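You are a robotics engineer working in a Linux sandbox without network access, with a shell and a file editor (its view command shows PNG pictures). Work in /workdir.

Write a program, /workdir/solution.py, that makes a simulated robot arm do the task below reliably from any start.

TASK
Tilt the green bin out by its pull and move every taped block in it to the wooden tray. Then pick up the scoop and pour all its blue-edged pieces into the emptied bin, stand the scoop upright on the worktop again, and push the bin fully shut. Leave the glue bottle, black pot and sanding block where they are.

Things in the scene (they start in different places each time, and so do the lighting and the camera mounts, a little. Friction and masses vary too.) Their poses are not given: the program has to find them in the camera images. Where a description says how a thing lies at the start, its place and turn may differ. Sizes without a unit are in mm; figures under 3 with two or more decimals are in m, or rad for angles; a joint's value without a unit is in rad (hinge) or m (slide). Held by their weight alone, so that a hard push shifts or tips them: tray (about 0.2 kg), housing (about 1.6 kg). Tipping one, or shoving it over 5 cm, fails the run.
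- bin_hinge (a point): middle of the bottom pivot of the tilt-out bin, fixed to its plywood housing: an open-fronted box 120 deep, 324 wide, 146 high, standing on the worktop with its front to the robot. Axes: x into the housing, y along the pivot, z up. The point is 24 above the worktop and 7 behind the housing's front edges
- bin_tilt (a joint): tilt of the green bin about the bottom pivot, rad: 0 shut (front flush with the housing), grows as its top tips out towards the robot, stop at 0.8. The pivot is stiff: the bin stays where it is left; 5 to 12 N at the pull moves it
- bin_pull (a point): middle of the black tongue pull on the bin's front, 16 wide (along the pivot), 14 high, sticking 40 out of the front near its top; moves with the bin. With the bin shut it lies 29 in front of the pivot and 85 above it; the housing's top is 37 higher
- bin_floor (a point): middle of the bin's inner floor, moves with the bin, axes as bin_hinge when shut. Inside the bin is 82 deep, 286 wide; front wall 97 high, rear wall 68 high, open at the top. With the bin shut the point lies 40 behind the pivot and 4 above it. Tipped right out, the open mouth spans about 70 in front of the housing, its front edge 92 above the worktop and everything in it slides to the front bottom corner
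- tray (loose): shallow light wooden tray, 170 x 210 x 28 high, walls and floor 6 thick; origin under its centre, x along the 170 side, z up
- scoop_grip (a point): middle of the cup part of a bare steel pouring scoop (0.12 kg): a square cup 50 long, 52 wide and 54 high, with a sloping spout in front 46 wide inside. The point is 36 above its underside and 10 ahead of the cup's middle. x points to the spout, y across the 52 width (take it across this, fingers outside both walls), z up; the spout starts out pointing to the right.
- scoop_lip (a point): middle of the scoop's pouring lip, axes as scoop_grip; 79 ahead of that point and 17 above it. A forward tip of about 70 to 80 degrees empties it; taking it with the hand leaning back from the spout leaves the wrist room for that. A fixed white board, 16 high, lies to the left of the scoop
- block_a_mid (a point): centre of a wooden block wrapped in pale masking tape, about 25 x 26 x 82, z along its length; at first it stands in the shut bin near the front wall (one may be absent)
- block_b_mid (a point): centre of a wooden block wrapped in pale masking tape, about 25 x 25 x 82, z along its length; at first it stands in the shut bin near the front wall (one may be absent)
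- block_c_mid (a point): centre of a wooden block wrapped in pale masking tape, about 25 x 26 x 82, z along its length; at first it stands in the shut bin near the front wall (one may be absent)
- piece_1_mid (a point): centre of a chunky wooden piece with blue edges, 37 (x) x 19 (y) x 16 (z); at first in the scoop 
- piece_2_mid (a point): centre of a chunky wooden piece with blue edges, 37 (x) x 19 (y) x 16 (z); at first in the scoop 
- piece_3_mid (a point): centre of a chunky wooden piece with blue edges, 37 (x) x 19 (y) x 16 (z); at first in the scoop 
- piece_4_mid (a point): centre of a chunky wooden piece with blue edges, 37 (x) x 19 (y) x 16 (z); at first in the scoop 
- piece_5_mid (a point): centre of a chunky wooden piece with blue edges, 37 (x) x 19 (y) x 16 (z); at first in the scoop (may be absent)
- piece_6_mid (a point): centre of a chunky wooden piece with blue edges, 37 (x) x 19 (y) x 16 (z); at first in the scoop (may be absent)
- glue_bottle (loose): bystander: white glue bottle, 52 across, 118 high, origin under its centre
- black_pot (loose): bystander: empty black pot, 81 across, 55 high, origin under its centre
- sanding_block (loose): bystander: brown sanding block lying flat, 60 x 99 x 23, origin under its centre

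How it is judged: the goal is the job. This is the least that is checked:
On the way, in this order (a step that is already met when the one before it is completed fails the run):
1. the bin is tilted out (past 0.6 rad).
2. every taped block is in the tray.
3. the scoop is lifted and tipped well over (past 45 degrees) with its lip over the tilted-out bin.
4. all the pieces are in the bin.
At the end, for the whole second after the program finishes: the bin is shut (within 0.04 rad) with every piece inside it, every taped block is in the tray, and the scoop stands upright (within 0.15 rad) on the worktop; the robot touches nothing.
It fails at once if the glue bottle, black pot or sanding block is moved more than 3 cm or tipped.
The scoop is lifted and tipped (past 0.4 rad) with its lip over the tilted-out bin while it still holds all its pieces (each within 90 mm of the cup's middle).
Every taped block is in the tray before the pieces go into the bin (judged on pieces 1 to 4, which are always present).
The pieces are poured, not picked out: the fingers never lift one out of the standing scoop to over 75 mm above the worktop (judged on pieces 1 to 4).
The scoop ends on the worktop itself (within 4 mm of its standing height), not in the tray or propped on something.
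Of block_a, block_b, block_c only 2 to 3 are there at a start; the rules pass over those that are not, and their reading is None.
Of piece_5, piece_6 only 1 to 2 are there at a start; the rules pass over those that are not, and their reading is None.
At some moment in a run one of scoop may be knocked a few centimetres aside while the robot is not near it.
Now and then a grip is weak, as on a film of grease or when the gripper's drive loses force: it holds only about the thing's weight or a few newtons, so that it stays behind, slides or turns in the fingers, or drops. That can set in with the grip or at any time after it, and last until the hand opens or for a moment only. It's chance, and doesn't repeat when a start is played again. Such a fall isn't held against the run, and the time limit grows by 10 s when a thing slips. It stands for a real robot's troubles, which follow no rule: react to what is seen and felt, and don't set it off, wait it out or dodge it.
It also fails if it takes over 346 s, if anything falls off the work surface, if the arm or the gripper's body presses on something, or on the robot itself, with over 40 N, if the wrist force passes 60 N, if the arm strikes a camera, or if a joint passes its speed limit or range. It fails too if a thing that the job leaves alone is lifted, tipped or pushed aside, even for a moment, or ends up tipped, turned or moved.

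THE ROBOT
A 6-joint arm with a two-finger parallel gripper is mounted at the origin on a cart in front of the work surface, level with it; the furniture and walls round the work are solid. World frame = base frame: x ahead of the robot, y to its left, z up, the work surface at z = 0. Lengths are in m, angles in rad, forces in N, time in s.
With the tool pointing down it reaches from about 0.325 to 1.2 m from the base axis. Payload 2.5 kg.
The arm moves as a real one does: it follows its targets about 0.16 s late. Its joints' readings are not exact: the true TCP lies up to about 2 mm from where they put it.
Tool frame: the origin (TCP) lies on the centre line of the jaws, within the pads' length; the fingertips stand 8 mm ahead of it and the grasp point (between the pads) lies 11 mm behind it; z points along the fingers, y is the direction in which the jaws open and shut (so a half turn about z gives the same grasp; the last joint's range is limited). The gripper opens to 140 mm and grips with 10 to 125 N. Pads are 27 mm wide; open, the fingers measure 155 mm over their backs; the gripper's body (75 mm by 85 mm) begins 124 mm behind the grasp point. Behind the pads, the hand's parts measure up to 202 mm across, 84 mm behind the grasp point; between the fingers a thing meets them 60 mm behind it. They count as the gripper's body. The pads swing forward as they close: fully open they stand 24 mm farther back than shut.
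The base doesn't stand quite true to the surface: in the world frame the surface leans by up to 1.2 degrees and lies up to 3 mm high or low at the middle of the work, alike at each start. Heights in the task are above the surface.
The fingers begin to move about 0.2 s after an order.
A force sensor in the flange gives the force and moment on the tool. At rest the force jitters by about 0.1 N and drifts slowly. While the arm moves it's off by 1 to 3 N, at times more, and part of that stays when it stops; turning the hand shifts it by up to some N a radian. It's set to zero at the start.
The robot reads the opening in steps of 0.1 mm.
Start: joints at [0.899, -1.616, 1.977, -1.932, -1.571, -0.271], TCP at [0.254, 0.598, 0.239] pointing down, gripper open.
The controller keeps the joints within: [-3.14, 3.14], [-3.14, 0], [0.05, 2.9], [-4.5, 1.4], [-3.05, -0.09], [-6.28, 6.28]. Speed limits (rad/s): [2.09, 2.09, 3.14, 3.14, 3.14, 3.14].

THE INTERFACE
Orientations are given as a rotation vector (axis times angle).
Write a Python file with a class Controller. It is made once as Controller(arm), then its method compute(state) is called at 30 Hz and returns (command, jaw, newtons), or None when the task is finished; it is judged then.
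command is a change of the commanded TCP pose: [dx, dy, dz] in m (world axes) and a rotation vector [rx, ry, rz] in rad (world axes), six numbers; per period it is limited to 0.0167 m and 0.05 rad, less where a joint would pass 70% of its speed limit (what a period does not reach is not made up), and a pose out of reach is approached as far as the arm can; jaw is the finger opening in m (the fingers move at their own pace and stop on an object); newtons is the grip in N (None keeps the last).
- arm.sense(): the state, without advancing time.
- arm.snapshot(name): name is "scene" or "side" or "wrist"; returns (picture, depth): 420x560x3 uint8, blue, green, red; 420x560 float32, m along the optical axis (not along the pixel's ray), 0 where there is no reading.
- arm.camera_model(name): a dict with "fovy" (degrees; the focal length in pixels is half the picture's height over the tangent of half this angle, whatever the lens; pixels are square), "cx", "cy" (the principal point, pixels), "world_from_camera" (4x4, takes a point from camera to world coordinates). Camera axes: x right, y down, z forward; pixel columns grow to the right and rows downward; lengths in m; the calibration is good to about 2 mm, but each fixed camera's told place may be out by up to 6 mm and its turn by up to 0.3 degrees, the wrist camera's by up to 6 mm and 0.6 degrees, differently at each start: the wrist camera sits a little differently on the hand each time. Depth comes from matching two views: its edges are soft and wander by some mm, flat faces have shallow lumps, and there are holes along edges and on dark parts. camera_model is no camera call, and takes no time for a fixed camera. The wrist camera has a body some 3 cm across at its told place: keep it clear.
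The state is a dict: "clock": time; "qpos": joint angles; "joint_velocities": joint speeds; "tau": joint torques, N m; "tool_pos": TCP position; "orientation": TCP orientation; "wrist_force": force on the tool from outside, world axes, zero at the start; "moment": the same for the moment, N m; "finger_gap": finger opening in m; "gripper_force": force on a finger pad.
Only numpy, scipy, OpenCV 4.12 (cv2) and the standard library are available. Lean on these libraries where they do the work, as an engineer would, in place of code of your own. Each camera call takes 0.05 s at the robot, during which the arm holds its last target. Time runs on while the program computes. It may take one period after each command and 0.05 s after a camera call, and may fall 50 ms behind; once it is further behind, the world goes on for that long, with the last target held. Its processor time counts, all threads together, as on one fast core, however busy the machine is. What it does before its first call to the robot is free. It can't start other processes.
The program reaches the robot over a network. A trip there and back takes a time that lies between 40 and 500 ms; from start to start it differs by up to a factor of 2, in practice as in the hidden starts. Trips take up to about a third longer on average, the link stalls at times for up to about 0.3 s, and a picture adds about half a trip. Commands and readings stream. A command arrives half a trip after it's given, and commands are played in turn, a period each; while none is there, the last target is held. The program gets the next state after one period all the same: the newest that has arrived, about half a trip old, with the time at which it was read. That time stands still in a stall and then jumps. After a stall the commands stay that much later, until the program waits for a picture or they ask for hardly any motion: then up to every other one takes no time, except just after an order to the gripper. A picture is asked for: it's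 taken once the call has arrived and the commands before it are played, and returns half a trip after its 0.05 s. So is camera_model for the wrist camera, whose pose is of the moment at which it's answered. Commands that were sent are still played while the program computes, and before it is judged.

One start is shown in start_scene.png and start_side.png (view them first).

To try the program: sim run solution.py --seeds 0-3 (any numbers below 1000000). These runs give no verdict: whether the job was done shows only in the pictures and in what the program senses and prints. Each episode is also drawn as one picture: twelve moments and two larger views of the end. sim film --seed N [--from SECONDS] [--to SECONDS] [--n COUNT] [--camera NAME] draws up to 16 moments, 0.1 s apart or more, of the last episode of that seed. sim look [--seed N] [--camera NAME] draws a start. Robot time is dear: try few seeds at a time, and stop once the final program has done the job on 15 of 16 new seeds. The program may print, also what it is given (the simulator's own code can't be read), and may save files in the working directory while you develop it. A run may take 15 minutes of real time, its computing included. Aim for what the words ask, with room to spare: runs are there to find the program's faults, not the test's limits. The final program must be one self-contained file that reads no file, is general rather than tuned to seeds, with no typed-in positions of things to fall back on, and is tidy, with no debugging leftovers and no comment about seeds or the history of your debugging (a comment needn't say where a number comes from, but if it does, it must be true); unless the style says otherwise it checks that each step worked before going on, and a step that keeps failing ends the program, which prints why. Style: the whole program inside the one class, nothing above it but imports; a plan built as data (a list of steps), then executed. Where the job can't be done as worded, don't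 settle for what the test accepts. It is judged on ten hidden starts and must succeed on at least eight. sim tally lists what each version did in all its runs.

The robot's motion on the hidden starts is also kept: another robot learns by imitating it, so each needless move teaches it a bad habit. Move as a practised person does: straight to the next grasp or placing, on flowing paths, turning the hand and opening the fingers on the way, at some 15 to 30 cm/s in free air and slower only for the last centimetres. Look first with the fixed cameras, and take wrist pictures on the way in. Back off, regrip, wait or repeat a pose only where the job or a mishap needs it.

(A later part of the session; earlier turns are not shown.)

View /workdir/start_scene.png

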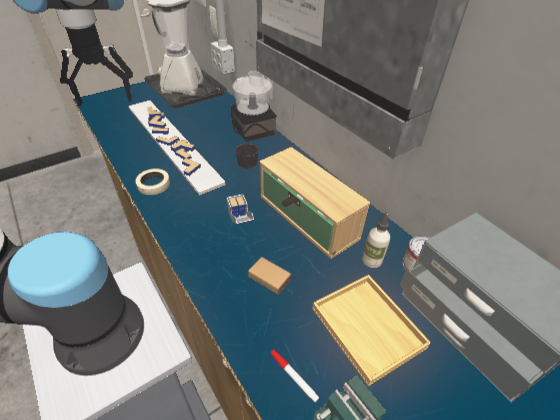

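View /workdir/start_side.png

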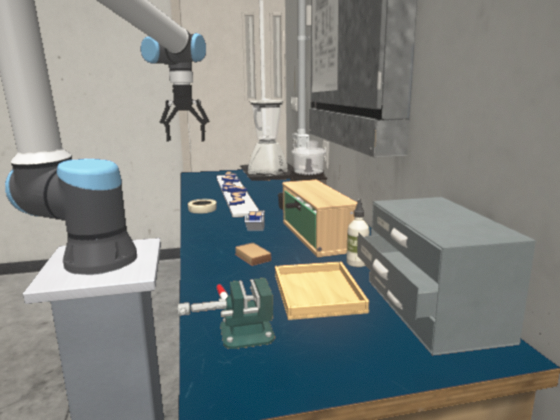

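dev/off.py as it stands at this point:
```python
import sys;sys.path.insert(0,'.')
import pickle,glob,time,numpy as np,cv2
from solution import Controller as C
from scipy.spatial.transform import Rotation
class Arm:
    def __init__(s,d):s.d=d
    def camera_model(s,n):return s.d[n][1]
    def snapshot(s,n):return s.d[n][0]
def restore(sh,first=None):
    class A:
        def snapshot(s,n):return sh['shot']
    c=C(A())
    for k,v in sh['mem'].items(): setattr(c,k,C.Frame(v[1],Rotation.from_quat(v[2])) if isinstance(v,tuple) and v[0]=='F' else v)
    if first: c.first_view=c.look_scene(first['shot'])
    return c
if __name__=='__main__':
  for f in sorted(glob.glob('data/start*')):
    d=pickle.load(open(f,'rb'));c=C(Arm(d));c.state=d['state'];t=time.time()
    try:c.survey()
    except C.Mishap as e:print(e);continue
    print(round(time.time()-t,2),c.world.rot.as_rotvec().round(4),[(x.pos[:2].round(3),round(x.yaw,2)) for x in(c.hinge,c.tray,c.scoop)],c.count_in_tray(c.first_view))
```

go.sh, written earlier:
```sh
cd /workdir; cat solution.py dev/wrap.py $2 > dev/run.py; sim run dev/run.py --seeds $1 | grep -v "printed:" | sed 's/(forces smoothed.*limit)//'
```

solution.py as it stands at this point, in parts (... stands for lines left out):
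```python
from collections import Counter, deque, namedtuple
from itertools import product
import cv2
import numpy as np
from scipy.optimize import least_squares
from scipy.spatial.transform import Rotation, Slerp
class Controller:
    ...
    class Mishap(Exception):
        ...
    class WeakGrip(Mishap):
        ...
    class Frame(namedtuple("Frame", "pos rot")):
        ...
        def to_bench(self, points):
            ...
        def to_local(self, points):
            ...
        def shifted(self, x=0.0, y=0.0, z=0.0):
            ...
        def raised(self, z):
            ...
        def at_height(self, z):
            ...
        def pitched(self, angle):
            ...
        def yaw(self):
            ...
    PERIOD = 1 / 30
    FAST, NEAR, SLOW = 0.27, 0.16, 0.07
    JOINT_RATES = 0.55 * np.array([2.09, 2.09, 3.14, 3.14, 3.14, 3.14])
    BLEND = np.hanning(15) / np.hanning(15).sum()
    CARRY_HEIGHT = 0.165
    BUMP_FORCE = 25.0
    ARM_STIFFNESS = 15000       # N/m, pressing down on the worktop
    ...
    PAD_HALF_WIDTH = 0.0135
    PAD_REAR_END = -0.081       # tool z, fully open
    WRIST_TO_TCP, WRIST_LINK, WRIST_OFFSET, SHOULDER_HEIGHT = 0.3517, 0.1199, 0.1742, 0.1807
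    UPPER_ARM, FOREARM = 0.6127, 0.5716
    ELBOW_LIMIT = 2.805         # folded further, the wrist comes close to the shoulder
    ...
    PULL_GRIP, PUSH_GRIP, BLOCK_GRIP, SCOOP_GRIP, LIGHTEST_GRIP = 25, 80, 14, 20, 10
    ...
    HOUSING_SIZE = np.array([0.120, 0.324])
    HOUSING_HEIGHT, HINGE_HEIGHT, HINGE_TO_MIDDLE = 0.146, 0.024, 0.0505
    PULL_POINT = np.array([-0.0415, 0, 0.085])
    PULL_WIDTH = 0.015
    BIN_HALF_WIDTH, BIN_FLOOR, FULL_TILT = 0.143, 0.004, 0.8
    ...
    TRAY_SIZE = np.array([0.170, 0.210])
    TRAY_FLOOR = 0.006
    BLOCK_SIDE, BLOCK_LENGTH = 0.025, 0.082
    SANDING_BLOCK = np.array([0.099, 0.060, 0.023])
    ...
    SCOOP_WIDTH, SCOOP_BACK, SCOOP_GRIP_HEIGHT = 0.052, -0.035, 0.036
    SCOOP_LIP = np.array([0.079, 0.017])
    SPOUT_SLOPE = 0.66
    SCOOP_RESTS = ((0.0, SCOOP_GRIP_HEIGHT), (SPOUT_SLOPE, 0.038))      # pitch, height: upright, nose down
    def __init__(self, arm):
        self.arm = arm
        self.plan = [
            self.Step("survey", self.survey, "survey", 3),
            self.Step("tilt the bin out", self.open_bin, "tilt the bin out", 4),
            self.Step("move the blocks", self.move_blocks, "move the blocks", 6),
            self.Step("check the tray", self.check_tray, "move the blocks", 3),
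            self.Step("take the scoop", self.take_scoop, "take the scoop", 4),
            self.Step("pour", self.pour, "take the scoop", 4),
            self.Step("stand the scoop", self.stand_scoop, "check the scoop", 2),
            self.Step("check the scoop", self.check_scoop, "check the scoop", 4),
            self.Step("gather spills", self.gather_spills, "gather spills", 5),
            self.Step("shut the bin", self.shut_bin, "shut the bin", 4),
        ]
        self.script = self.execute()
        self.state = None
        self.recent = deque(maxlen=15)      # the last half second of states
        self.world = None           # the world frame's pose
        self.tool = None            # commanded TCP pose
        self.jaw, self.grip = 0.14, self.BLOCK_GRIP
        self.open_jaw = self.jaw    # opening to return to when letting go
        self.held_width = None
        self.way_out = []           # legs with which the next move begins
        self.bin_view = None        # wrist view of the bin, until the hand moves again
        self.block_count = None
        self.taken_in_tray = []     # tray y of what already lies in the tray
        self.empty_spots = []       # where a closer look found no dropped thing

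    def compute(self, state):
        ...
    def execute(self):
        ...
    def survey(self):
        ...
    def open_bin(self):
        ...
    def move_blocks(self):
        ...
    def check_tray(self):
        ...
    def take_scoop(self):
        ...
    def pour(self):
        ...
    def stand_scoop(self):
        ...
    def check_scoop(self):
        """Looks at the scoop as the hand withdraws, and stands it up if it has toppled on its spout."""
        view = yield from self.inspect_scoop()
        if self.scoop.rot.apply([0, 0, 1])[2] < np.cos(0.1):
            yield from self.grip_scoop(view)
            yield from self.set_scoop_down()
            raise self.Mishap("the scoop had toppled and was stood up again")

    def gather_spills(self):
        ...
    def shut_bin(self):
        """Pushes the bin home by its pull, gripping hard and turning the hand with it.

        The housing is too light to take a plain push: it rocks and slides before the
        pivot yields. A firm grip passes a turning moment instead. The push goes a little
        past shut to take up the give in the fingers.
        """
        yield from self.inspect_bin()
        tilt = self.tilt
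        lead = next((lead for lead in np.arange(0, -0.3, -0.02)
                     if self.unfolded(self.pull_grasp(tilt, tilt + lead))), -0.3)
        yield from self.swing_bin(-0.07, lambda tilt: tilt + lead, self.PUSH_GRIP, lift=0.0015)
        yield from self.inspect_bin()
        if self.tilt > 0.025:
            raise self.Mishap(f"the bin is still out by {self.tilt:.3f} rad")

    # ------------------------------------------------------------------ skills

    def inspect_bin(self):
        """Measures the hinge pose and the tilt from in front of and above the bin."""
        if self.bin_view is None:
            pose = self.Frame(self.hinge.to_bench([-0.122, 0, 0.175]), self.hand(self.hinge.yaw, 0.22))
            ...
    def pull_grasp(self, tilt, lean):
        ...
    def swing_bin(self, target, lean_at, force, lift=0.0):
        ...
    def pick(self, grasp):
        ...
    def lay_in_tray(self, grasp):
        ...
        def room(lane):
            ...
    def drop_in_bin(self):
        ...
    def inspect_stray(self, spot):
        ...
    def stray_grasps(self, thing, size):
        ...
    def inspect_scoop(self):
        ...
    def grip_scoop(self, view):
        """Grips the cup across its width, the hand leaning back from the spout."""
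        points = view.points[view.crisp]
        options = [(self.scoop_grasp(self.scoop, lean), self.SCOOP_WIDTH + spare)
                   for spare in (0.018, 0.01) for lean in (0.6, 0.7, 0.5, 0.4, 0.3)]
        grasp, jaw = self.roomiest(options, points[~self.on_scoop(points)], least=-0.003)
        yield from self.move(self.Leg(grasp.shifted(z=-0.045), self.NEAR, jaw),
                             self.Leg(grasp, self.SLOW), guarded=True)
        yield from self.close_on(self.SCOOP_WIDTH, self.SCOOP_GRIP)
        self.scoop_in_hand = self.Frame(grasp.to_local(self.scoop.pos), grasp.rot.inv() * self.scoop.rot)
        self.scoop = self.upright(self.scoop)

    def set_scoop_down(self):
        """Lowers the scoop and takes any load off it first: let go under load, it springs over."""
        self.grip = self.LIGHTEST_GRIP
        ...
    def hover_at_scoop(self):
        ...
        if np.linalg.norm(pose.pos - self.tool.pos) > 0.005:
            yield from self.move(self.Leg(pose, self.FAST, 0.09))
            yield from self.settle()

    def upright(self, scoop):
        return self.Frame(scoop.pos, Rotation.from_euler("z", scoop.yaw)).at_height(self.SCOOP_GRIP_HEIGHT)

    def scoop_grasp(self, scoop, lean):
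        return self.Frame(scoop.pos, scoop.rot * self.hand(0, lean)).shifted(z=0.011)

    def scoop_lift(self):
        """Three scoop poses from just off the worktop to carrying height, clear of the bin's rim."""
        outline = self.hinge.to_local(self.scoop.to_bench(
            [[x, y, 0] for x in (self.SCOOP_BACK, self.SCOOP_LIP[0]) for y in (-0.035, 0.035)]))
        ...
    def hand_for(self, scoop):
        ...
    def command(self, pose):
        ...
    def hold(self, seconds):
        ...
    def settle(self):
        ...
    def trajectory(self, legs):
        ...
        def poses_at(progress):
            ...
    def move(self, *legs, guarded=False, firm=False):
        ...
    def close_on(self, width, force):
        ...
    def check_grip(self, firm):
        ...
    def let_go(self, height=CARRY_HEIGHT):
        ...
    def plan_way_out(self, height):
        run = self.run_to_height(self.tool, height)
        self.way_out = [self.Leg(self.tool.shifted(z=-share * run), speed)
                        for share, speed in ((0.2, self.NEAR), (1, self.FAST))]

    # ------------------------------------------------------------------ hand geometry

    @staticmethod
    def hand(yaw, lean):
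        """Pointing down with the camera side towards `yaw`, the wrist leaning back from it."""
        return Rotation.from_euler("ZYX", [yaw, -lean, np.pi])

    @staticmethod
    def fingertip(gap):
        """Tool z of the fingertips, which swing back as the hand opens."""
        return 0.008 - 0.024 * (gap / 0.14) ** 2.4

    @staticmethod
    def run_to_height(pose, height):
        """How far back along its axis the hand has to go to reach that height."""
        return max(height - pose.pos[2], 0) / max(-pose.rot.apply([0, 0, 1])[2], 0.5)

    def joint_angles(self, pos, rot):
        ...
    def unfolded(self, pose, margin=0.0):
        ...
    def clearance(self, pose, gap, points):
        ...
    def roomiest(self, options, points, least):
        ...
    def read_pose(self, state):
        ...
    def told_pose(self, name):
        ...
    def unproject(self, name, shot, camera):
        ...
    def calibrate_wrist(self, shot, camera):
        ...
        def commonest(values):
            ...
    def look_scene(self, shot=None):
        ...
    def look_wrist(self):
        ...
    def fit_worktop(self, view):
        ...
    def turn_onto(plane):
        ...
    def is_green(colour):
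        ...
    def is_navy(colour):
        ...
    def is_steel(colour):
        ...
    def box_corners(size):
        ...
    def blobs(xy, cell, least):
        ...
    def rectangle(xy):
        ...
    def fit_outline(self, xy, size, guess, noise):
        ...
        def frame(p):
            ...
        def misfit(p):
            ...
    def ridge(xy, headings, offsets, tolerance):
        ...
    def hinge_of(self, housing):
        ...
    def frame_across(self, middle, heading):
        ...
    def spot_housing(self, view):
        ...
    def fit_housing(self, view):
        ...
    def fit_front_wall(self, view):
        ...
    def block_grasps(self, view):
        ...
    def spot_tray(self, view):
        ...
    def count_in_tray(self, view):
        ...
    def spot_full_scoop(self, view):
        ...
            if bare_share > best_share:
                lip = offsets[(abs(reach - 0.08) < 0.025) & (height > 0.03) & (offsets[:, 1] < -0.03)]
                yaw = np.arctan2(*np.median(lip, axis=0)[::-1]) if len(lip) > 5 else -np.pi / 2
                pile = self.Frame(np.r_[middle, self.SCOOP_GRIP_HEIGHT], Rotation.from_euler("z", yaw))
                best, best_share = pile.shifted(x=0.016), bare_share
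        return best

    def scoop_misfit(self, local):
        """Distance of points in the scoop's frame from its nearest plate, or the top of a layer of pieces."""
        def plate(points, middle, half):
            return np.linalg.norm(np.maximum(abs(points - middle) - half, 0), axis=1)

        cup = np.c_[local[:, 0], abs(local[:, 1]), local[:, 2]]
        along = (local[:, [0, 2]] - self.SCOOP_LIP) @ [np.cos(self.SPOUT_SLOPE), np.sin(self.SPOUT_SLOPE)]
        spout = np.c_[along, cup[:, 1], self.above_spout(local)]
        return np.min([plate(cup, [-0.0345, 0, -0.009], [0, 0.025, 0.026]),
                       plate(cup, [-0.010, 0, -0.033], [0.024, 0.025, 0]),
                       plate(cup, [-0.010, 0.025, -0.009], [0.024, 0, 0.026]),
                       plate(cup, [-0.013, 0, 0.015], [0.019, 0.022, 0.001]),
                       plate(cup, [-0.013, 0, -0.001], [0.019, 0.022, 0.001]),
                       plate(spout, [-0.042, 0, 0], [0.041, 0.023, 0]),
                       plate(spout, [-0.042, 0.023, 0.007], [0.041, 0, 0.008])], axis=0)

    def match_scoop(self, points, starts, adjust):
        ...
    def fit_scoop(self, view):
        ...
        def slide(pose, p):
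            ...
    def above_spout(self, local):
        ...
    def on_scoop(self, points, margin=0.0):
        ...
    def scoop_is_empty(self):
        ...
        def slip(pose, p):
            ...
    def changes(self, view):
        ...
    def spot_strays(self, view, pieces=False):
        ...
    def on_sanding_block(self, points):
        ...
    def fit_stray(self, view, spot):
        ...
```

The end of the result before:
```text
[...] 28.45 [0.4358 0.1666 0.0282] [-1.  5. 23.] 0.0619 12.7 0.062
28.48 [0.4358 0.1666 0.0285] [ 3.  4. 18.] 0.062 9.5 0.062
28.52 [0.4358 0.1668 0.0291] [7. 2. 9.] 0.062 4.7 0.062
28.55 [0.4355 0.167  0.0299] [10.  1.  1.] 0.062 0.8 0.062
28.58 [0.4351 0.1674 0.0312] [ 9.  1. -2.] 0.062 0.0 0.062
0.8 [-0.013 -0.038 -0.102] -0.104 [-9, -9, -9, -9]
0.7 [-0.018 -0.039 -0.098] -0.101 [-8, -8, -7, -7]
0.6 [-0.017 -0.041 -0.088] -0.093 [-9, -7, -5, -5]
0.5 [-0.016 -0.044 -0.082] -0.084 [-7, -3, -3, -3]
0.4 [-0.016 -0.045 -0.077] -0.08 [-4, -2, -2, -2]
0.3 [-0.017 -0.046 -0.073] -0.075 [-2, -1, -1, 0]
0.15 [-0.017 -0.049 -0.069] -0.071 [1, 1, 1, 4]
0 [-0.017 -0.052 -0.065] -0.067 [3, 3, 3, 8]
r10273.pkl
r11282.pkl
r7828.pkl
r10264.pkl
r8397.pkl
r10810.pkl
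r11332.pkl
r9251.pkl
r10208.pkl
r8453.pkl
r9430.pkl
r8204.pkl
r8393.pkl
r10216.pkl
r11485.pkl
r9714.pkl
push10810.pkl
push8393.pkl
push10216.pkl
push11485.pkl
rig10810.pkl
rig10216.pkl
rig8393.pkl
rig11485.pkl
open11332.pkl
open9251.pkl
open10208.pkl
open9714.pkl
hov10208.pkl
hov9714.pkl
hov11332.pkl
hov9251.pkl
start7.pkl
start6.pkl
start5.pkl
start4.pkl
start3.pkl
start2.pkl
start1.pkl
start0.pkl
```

```bash
cd /workdir && cat > dev/t14.py <<'E'
from off import *
T=[]
for f in sorted(glob.glob('data/r[0-9]*.pkl')):
    d=pickle.load(open(f,'rb'));S=d['shots']
    sc=[i for i,s in enumerate(S) if s['name']=='scene' and 'scoop_in_hand' in s['mem']]
    if not sc: continue
    out=[]
    for i in (sc[-1],len(S)-1):
        sh=S[i];c=restore(sh,S[0]);c.arm.sense=lambda:sh['state']
        v=c.look_scene() if sh['name']=='scene' else c.look_wrist()
        m=v.crisp&c.is_steel(v.colour)&(np.linalg.norm(v.points[...,:2]-c.scoop.pos[:2],axis=2)<0.13)&(abs(v.points[...,2]-0.06)<0.03)
        z=v.points[m][:,2]
        out.append((sh['name'],len(z),int((z>0.063).sum()),np.percentile(z,[90,98]).round(3).tolist() if len(z) else None))
        if sh['name']=='scene':
            im=sh['shot'][0].copy();im[m]=(0,0,255);T.append(cv2.resize(im[80:260,60:300],None,fx=1.5,fy=1.5))
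    print(f,c.hinge.to_local(c.scoop.pos).round(3),out)
while len(T)%4:T.append(T[0]*0)
cv2.imwrite('pics/a.png',np.vstack([np.hstack(T[i:i+4]) for i in range(0,len(T),4)]))
E
python3 dev/t14.py
```

View /workdir/pics/a.png

```text
data/r10208.pkl [-0.193  0.29   0.012] [('scene', 87, 0, [0.044, 0.047]), ('wrist', 2114, 8, [0.055, 0.061])]
data/r10216.pkl [-0.177  0.197  0.012] [('scene', 247, 0, [0.05, 0.054]), ('wrist', 1819, 0, [0.051, 0.053])]
data/r10264.pkl [-0.136  0.082  0.012] [('scene', 138, 0, [0.047, 0.051]), ('wrist', 1079, 115, [0.063, 0.071])]
data/r10273.pkl [-0.106  0.216  0.012] [('scene', 134, 2, [0.048, 0.056]), ('wrist', 2250, 10, [0.052, 0.058])]
data/r10810.pkl [-0.199  0.212  0.012] [('scene', 122, 0, [0.046, 0.048]), ('wrist', 1651, 2, [0.052, 0.055])]
data/r11282.pkl [-0.118  0.157  0.012] [('scene', 175, 0, [0.047, 0.051]), ('wrist', 1977, 0, [0.051, 0.053])]
data/r11332.pkl [-0.186  0.142  0.012] [('scene', 185, 0, [0.049, 0.051]), ('wrist', 65, 0, [0.04, 0.042])]
data/r11485.pkl [-0.148  0.182  0.012] [('scene', 212, 1, [0.047, 0.052]), ('wrist', 1965, 0, [0.052, 0.053])]
data/r7828.pkl [-0.273  0.193  0.012] [('scene', 106, 0, [0.045, 0.048]), ('wrist', 605, 0, [0.052, 0.054])]
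data/r8204.pkl [-0.149  0.16   0.012] [('scene', 97, 3, [0.047, 0.078]), ('wrist', 814, 5, [0.053, 0.061])]
data/r8393.pkl [-0.195  0.128  0.012] [('scene', 180, 0, [0.049, 0.051]), ('wrist', 1242, 1, [0.052, 0.056])]
data/r8453.pkl [-0.149  0.17   0.012] [('scene', 111, 0, [0.044, 0.047]), ('wrist', 1817, 0, [0.052, 0.054])]
data/r9251.pkl [-0.164  0.117  0.012] [('scene', 91, 0, [0.045, 0.047]), ('wrist', 688, 0, [0.052, 0.054])]
data/r9430.pkl [-0.234  0.293  0.012] [('scene', 60, 0, [0.053, 0.055]), ('wrist', 2466, 290, [0.065, 0.071])]
data/r9714.pkl [-0.126  0.203  0.012] [('scene', 164, 46, [0.078, 0.087]), ('wrist', 1838, 2, [0.052, 0.054])]
```

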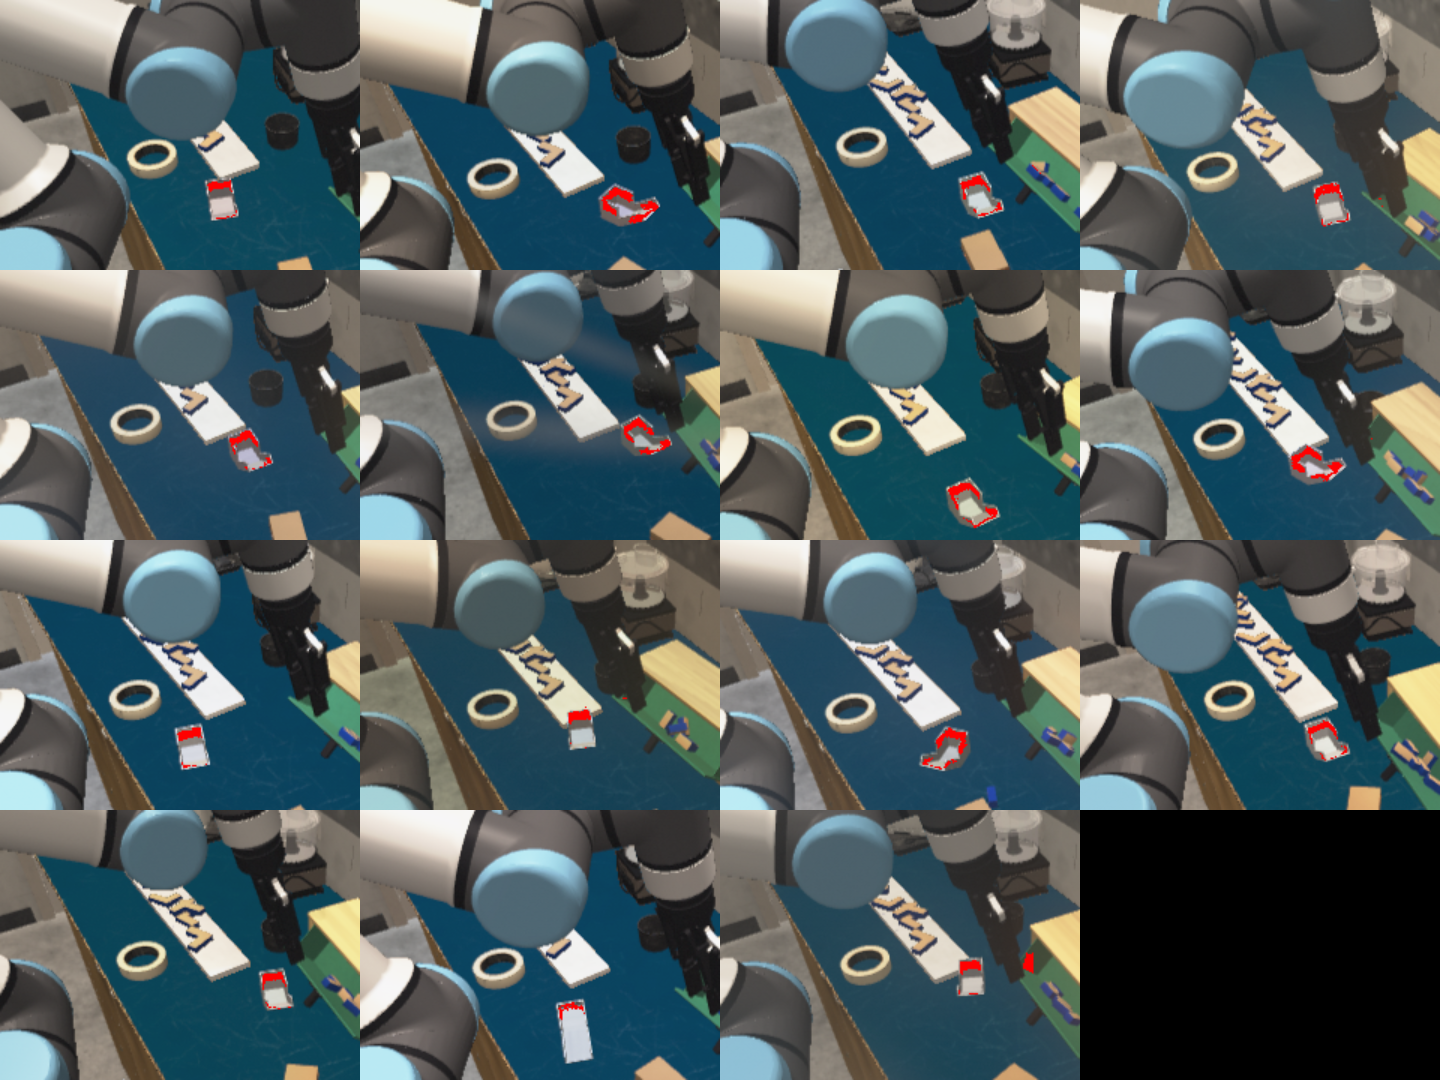

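```bash
cd /workdir && cat > dev/t15.py <<'E'
from off import *
def slide(pose,p): return C.Frame(pose.pos+[p[0],p[1],0],Rotation.from_euler('z',p[2])*pose.rot)
from scipy.optimize import least_squares
for f in sorted(glob.glob('data/r[0-9]*.pkl')):
    d=pickle.load(open(f,'rb'));S=d['shots']
    sc=[i for i,s in enumerate(S) if s['name']=='scene' and 'scoop_in_hand' in s['mem']]
    if not sc: continue
    sh=S[-1];c=restore(sh,S[0]);c.arm.sense=lambda:sh['state']
    v=c.look_wrist();s=c.fit_scoop(v)
    a=None if s is None else (round(s.rot.apply([0,0,1])[2],2),(s.pos-c.scoop.pos).round(3).tolist())
    sh=S[sc[-1]];c=restore(sh,S[0]);v=c.look_scene()
    m=v.valid&c.is_steel(v.colour)&(np.linalg.norm(v.points[...,:2]-c.scoop.pos[:2],axis=2)<0.13)&(abs(v.points[...,2]-0.06)<0.035)&(c.hinge.to_local(v.points)[...,0]<-0.03)
    p=v.points[m];z=p[:,2]
    print(f,a,len(z),int((z>0.06).sum()),np.percentile(z,[50,90,98]).round(3),np.round(c.rectangle(p[p[:,2]>0.032,:2])[1],3))
E
python3 dev/t15.py
```

```text
data/r10208.pkl (np.float64(1.0), [-0.044, -0.006, 0.0]) 169 0 [0.034 0.043 0.045] [0.118 0.048]
data/r10216.pkl (np.float64(1.0), [0.001, -0.002, 0.0]) 408 0 [0.04  0.049 0.053] [0.123 0.079]
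data/r10264.pkl None 299 0 [0.037 0.044 0.049] [0.118 0.061]
data/r10273.pkl (np.float64(1.0), [0.002, -0.002, 0.0]) 228 10 [0.036 0.048 0.073] [0.14  0.123]
data/r10810.pkl (np.float64(1.0), [-0.0, -0.004, 0.0]) 244 0 [0.037 0.045 0.047] [0.121 0.059]
data/r11282.pkl (np.float64(1.0), [0.0, -0.002, 0.0]) 324 0 [0.038 0.046 0.051] [0.168 0.072]
data/r11332.pkl None 379 0 [0.039 0.047 0.05 ] [0.128 0.061]
data/r11485.pkl (np.float64(1.0), [-0.001, -0.002, 0.0]) 384 1 [0.039 0.047 0.052] [0.163 0.09 ]
data/r7828.pkl None 184 0 [0.037 0.044 0.048] [0.111 0.05 ]
data/r8204.pkl (np.float64(1.0), [0.004, -0.005, 0.0]) 162 5 [0.034 0.047 0.078] [0.129 0.123]
data/r8393.pkl None 354 0 [0.039 0.048 0.051] [0.122 0.067]
data/r8453.pkl (np.float64(1.0), [0.002, -0.003, 0.0]) 251 0 [0.037 0.043 0.046] [0.117 0.061]
data/r9251.pkl (np.float64(1.0), [0.041, -0.028, 0.0]) 183 2 [0.035 0.044 0.047] [0.132 0.087]
data/r9430.pkl (np.float64(0.79), [-0.038, -0.059, 0.002]) 149 0 [0.034 0.052 0.056] [0.047 0.045]
data/r9714.pkl (np.float64(1.0), [0.016, -0.054, 0.0]) 174 13 [0.036 0.047 0.078] [0.138 0.106]
```

```bash
cd /workdir && cp solution.py dev/sol_before13.py && python3 - <<'E'
s=open('solution.py').read()
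def rep(a,b):
    global s
    assert s.count(a)==1,a
    s=s.replace(a,b)
rep('''            self.Step("shut the bin", self.shut_bin, "shut the bin", 4),
''','''            self.Step("shut the bin", self.shut_bin, "shut the bin", 4),
            self.Step("recheck the scoop", self.recheck_scoop, "recheck the scoop", 4),
''')
rep('''            raise self.Mishap(f"the bin is still out by {self.tilt:.3f} rad")
''','''            raise self.Mishap(f"the bin is still out by {self.tilt:.3f} rad")

    def recheck_scoop(self):
        """A knock may have toppled the scoop meanwhile. The hand goes back to it only if it looks so."""
        left_the_bin = self.bin_view is None
        if left_the_bin or not self.spout_is_up(self.look_scene()):
            yield from self.check_scoop()
''')
rep('''        """Grips the cup across its width, the hand leaning back from the spout."""
        points = view.points[view.crisp]
        options = [(self.scoop_grasp(self.scoop, lean), self.SCOOP_WIDTH + spare)
                   for spare in (0.018, 0.01) for lean in (0.6, 0.7, 0.5, 0.4, 0.3)]
        grasp, jaw = self.roomiest(options, points[~self.on_scoop(points)], least=-0.003)
''','''        """Grips the cup across its width, the hand leaning back from the spout.

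        Close by the bin it grips higher up and cants away from the rim. The scoop then
        cants with the pads, and is carried and set down like that.
        """
        points = view.points[view.crisp]
        points = points[~self.on_scoop(points) & (np.linalg.norm(points - self.scoop.pos, axis=1) < 0.3)]
        away = np.sign(self.scoop.rot.apply([0, 1, 0]) @ self.hinge.rot.apply([1, 0, 0]))
        options = [(self.scoop_grasp(self.canted(self.scoop, away * cant), lean).shifted(z=-higher),
                    self.SCOOP_WIDTH + spare, away * cant)
                   for (cant, higher), spare, lean in product(((0, 0), (0, 0.01), (0.1, 0.01), (0.2, 0.01)),
                                                              (0.018, 0.01), (0.6, 0.7, 0.5, 0.4, 0.3))]
        grasp, jaw, cant = self.roomiest(options, points, least=-0.003)
''')
rep('''        self.scoop_in_hand = self.Frame(grasp.to_local(self.scoop.pos), grasp.rot.inv() * self.scoop.rot)
        self.scoop = self.upright(self.scoop)
''','''        held = self.canted(self.scoop, cant)
        self.scoop_in_hand = self.Frame(grasp.to_local(held.pos), grasp.rot.inv() * held.rot)
        self.scoop = self.canted(self.upright(self.scoop), cant)
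''')
rep('''    def scoop_grasp(self, scoop, lean):
''','''    def canted(self, scoop, angle):
        """The scoop rolled on to one of its long bottom edges."""
        roll = Rotation.from_rotvec(angle * self.upright(scoop).rot.apply([1, 0, 0]))
        return self.Frame(scoop.pos, roll * scoop.rot).raised(self.SCOOP_WIDTH / 2 * abs(np.sin(angle)))

    def scoop_grasp(self, scoop, lean):
''')
rep('''    def scoop_misfit(self, local):
''','''    def spout_is_up(self, view):
        """Whether steel stands well above the worktop along the scoop's whole length."""
        steel = view.points[view.valid & self.is_steel(view.colour) & (abs(view.points[..., 2] - 0.046) < 0.014)]
        steel = steel[np.linalg.norm(steel - self.scoop.pos, axis=1) < 0.16, :2]
        outlines = [self.rectangle(steel[blob])[1] for blob in self.blobs(steel, 0.014, 50)]
        return any(0.095 < length < 0.145 and width < 0.085 for length, width in outlines)

    def scoop_misfit(self, local):
''')
open('solution.py','w').write(s)
E
cat > dev/t16.py <<'E'
from off import *
for f in sorted(glob.glob('data/r[0-9]*.pkl')):
    d=pickle.load(open(f,'rb'));S=d['shots']
    sc=[i for i,s in enumerate(S) if s['name']=='scene' and 'scoop_in_hand' in s['mem']]
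    if not sc: continue
    sh=S[sc[-1]];c=restore(sh,S[0]);view=c.look_scene();self=c
    steel = view.points[view.valid & self.is_steel(view.colour) & (abs(view.points[..., 2] - 0.046) < 0.014)]
    steel = steel[np.linalg.norm(steel - self.scoop.pos, axis=1) < 0.16, :2]
    print(f,c.spout_is_up(view),[(len(b),self.rectangle(steel[b])[1].round(3).tolist()) for b in self.blobs(steel, 0.014, 5)])
d=pickle.load(open('data/r10264.pkl','rb'));S=d['shots']
sh=S[6]
for dx in(0,0.005,0.01,0.015,0.02):
    c=restore(sh);c.arm.sense=lambda:sh['state']
    v=c.look_wrist();c.scoop=c.fit_scoop(v)
    g=c.is_green(v.colour);v.points[g]-=[dx,0,0]
    def rm(o,p,least,c=c):
        t=time.time();r=C.roomiest(c,o,p,least);print(dx,[x is r for x in o].index(True),r[1:],round(1000*c.clearance(r[0],r[1],p)),r[0].rot.apply([0,0,-1]).round(2),round(time.time()-t,2));raise C.Mishap
    c.roomiest=rm
    try:next(c.grip_scoop(v))
    except C.Mishap as e:print(e)
E
python3 dev/t16.py
```

```text
data/r10208.pkl False [(28, [0.044, 0.014]), (82, [0.047, 0.043])]
data/r10216.pkl True [(328, [0.123, 0.079])]
data/r10264.pkl True [(217, [0.118, 0.061]), (37, [0.097, 0.025])]
data/r10273.pkl False [(34, [0.052, 0.033]), (112, [0.055, 0.041]), (10, [0.023, 0.009])]
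data/r10810.pkl True [(181, [0.121, 0.059])]
data/r11282.pkl True [(244, [0.131, 0.061]), (12, [0.069, 0.061])]
data/r11332.pkl True [(290, [0.128, 0.061])]
data/r11485.pkl True [(284, [0.115, 0.073]), (33, [0.071, 0.023])]
data/r7828.pkl False [(36, [0.052, 0.017]), (92, [0.049, 0.027])]
data/r8204.pkl False [(8, [0.047, 0.022]), (88, [0.047, 0.043])]
data/r8393.pkl True [(261, [0.122, 0.067]), (6, [0.032, 0.004])]
data/r8453.pkl True [(179, [0.117, 0.061])]
data/r9251.pkl False [(32, [0.056, 0.022]), (96, [0.054, 0.05])]
data/r9430.pkl False [(87, [0.047, 0.045])]
data/r9714.pkl False [(10, [0.051, 0.015]), (88, [0.045, 0.032]), (82, [0.047, 0.041])]
0 34 (0.06999999999999999, np.float64(0.2)) 7 [-0.14  0.32  0.94] 0.34

0.005 34 (0.06999999999999999, np.float64(0.2)) 6 [-0.14  0.32  0.94] 0.31

0.01 39 (0.062, np.float64(0.2)) 4 [-0.14  0.32  0.94] 0.63

0.015 39 (0.062, np.float64(0.2)) 3 [-0.14  0.32  0.94] 0.65

0.02 39 (0.062, np.float64(0.2)) 0 [-0.14  0.32  0.94] 0.49
```

```bash
cd /workdir && python3 - <<'E'
s=open('solution.py').read()
def rep(a,b):
    global s
    assert s.count(a)==1,a
    s=s.replace(a,b)
rep('''        left_the_bin = self.bin_view is None
        if left_the_bin or not self.spout_is_up(self.look_scene()):
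            yield from self.check_scoop()
''','''        if self.bin_view is not None:
            scoop = self.fit_scoop(self.bin_view)
            if self.is_upright(scoop) if scoop else self.spout_is_up(self.look_scene()):
                return
        yield from self.check_scoop()
''')
rep('''        if self.scoop.rot.apply([0, 0, 1])[2] < np.cos(0.1):
''','''        if not self.is_upright(self.scoop):
''')
rep('''    def canted(self, scoop, angle):
''','''    @staticmethod
    def is_upright(scoop):
        return scoop.rot.apply([0, 0, 1])[2] > np.cos(0.1)

    def canted(self, scoop, angle):
''')
rep("self.blobs(steel, 0.014, 50)","self.blobs(steel, 0.025, 50)")
open('solution.py','w').write(s)
E
sed -i 's/0.014, 5)/0.025, 5)/' dev/t16.py; python3 dev/t16.py | head -15; bash dev/go.sh 13 | sed 's/dT\[[^]]*\] //g'
```

```text
data/r10208.pkl True [(110, [0.118, 0.048])]
data/r10216.pkl True [(328, [0.123, 0.079])]
data/r10264.pkl True [(217, [0.118, 0.061]), (37, [0.097, 0.025])]
data/r10273.pkl True [(146, [0.12, 0.054]), (10, [0.023, 0.009])]
data/r10810.pkl True [(181, [0.121, 0.059])]
data/r11282.pkl False [(256, [0.203, 0.097])]
data/r11332.pkl True [(290, [0.128, 0.061])]
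data/r11485.pkl False [(318, [0.202, 0.113])]
data/r7828.pkl True [(128, [0.111, 0.05])]
data/r8204.pkl True [(96, [0.126, 0.047])]
data/r8393.pkl True [(261, [0.122, 0.067]), (6, [0.032, 0.004])]
data/r8453.pkl True [(179, [0.117, 0.061])]
data/r9251.pkl True [(128, [0.122, 0.052])]
data/r9430.pkl False [(87, [0.047, 0.045])]
data/r9714.pkl True [(98, [0.106, 0.049]), (82, [0.047, 0.041])]
seed 13: ran (48.43 s, 0.37 s of it while the program computed)
  peaks : {'wrist_N': 19.63, 'joint_speed': 0.57}
    Done.
    id 10264 [survey 0.0] [tilt the bin out 0.0] H(0.5631,0.0988,0.060) tilt -0.000/-5.2 clr 8 gap 14.6 H(0.5630,0.0983,0.064) tilt 0.788/0.3 [move the blocks 9.4] blocks [26, 26] gap 25.5 gap 24.6 [check the tray 21.5] tray 2 0.00 [take the scoop 25.2] S(0.435,0.170,-1.72,up 1.00) room 29:5 gap 52.8 [pour 28.2] empty True moved [ 1.5 -0.  -3. ] 0.02 []  [stand the scoop 31.7] [check the scoop 36.2] S(0.437,0.168,-1.73,up 1.00) [gather spills 37.5] H(0.5633,0.0985,0.064) tilt 0.788/0.2 [shut the bin 40.3] clr 11 gap 14.6 H(0.5651,0.0979,0.065) tilt 0.008/-4.5 [recheck the scoop 46.5] S(0.439,0.167,-1.75,up 1.00)
    peaks {'tilt the bin out': 21, 'move the blocks': 11, 'check the tray': 12, 'take the scoop': 14, 'pour': 13, 'stand the scoop': 22, 'check the scoop': 12, 'gather spills': 11, 'shut the bin': 12, 'recheck the scoop': 4}
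seed 13 drawn, picture: /workdir/pics/film_62_13.png
1 run
```

```bash
cd /workdir && cat dev/inj.py
```

View /workdir/pics/film_62_13.png

```text
    MODE={9714:'tray',11332:'sideways',9251:'mid',10208:'transit',10810:'transit',10216:'topple',11485:'inbin',8393:'spill',8204:'scoopdrop',9430:'closeslip',8397:'rim',8453:'openslip'}
    def _inject(s,r):
        m=s.MODE.get(s._id);t=s.state['clock'];c,j,g=r;z=s.tool.pos[2]
        if not hasattr(s,'_t') and s.held_width:
            y=s.hinge.to_local(s.tool.pos)[1]
            if (m=='transit' and s._step=='move the blocks' and z>0.16 and -0.06<y<0 and len(s.taken_in_tray)>0) or (m=='inbin' and s._step=='move the blocks' and z>0.125) \
               or (m=='tray' and s._step=='move the blocks' and y<-0.25 and z<0.15) or (m=='mid' and s._step=='move the blocks' and z>0.15) or (m=='rim' and s._step=='move the blocks' and z>0.175) or (m=='scoopdrop' and s._step=='pour' and z>0.055) or (m=='closeslip' and s._step=='shut the bin' and z>0.058) or (m=='openslip' and s._step=='tilt the bin out' and z<0.095): s._t=t;s._w0=s.held_width;s._note.append(f'INJECT {t:.1f}')
        if hasattr(s,'_t') and j==0:
            if m=='closeslip' and t<s._t+2: j=0.018
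            elif t<s._t+(0.9 if m=='openslip' else 0.3): j=s._w0+0.006
        return c,j,g
    def hand_for(s,p):
        if s.MODE.get(s._id)=='spill' and s._step=='pour' and p.pos[2]>0.175: p=p._replace(pos=p.pos-[0.03,0,0])
        return super().hand_for(p)
    def set_scoop_down(s):
        if s.MODE.get(s._id)=='topple' and s._step=='stand the scoop':
            yield from s.move(s.Leg(s.hand_for(s.scoop.raised(0.008).pitched(0.5)),0.1));yield from s.settle();yield from s.let_go(0.1)
        else: yield from super().set_scoop_down()
    def lay_in_tray(s,g):
        if s.MODE.get(s._id)=='sideways' and not hasattr(s,'_t'):
            s._t=-9;yield from s.move(s.Leg(s.Frame(s.hinge.to_bench([-0.04,-0.05,0.17]),s.hand(s.hinge.yaw-1.57,0.9)),0.2),s.Leg(s.Frame(s.hinge.to_bench([-0.04,-0.05,0.15]),s.hand(s.hinge.yaw-1.57,0.9)),0.2))
            yield from s.let_go(0.2);raise s.Mishap('injected sideways drop')
        yield from super().lay_in_tray(g)
```

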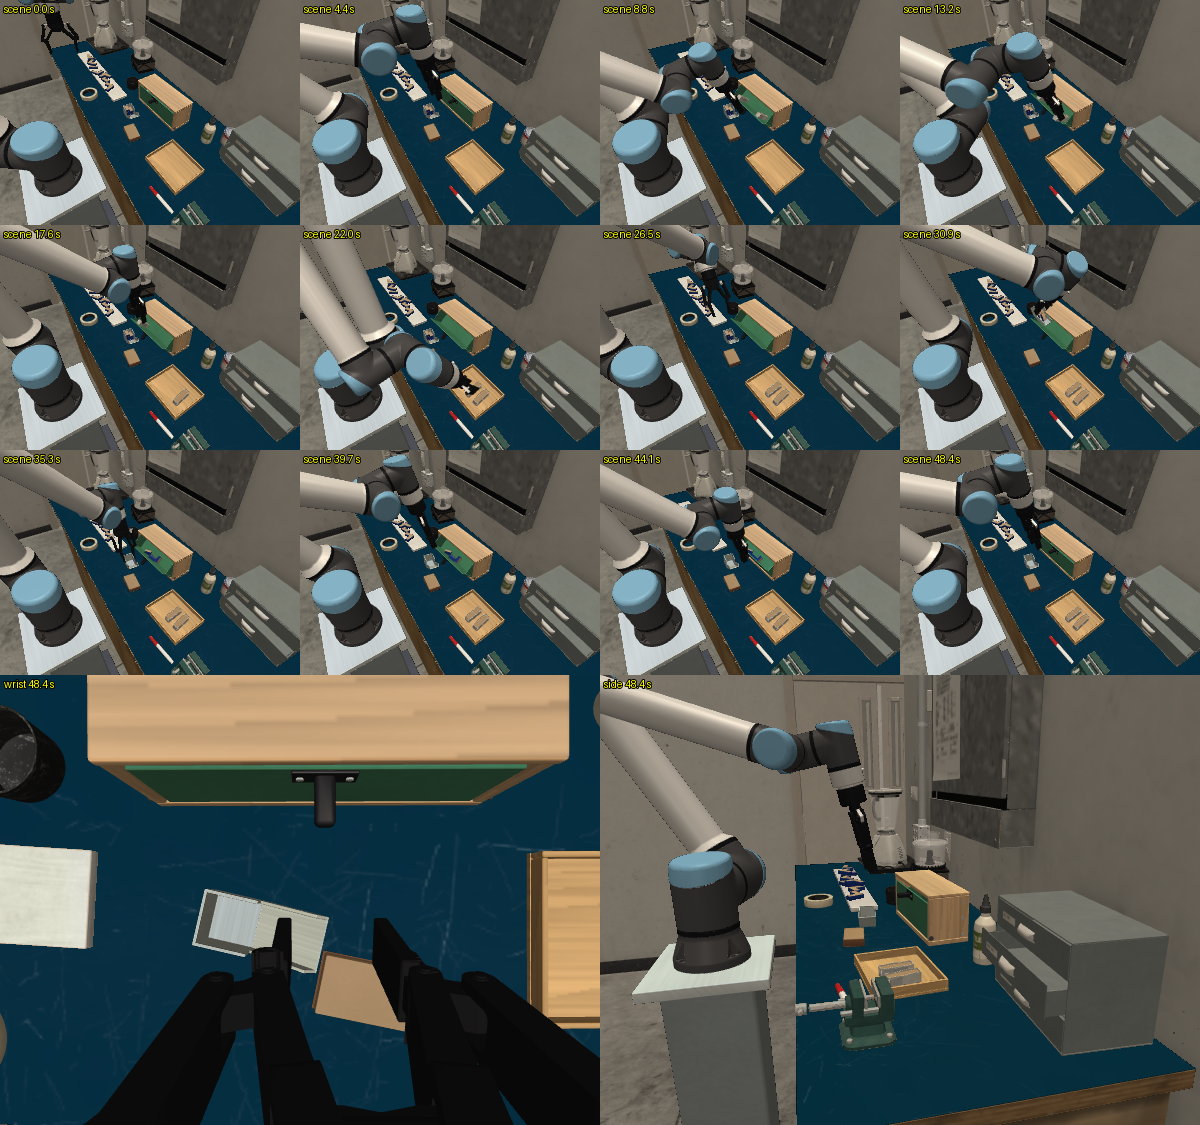

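```bash
cd /workdir && cat > dev/inj2.py <<'E'
    def set_scoop_down(s):
        if s._step=='stand the scoop':
            yield from s.move(s.Leg(s.hand_for(s.scoop.raised(0.008).pitched(0.5)),0.1));yield from s.settle();yield from s.let_go(0.1)
        else: yield from super().set_scoop_down()
    def check_scoop(s):
        if s._step=='check the scoop': yield from s.hover_at_scoop()
        else: yield from super().check_scoop()
E
bash dev/go.sh 15 dev/inj2.py| sed 's/dT\[[^]]*\] //g'
```

```text
seed 15: ran (61.52 s, 0.26 s of it while the program computed)
  peaks : {'wrist_N': 18.05, 'joint_speed': 0.58}
    58.6 s, recheck the scoop: the scoop had toppled and was stood up again
    Done.
    id 7828 [survey 0.0] [tilt the bin out 0.0] H(0.6107,0.0496,0.035) tilt -0.000/-6.4 clr 77 gap 14.6 H(0.6116,0.0496,0.036) tilt 0.792/-1.0 [move the blocks 9.1] blocks [26, 24, 26] gap 24.8 gap 24.6 gap 25.0 [check the tray 27.4] tray 3 0.00 [take the scoop 31.1] S(0.330,0.232,-1.87,up 1.00) room 0:70 gap 51.5 [pour 33.8] empty True moved [ 0.9 -0.  -1.4] 0.03 []  [stand the scoop 38.3] [check the scoop 41.5] [gather spills 42.9] H(0.6109,0.0499,0.036) tilt 0.792/-0.4 [shut the bin 45.4] clr 82 gap 14.6 H(0.6147,0.0496,0.036) tilt -0.008/-7.0 [recheck the scoop 51.3] S(None) S(0.326,0.225,-1.86,up 0.79) room 0:93 gap 51.5 [recheck the scoop 58.6] S(0.325,0.226,-1.84,up 1.00)
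    peaks {'tilt the bin out': 19, 'move the blocks': 12, 'check the tray': 8, 'take the scoop': 8, 'pour': 15, 'stand the scoop': 8, 'check the scoop': 11, 'gather spills': 7, 'shut the bin': 10, 'recheck the scoop': 9}
seed 15 drawn, picture: /workdir/pics/film_63_15.png
1 run
```

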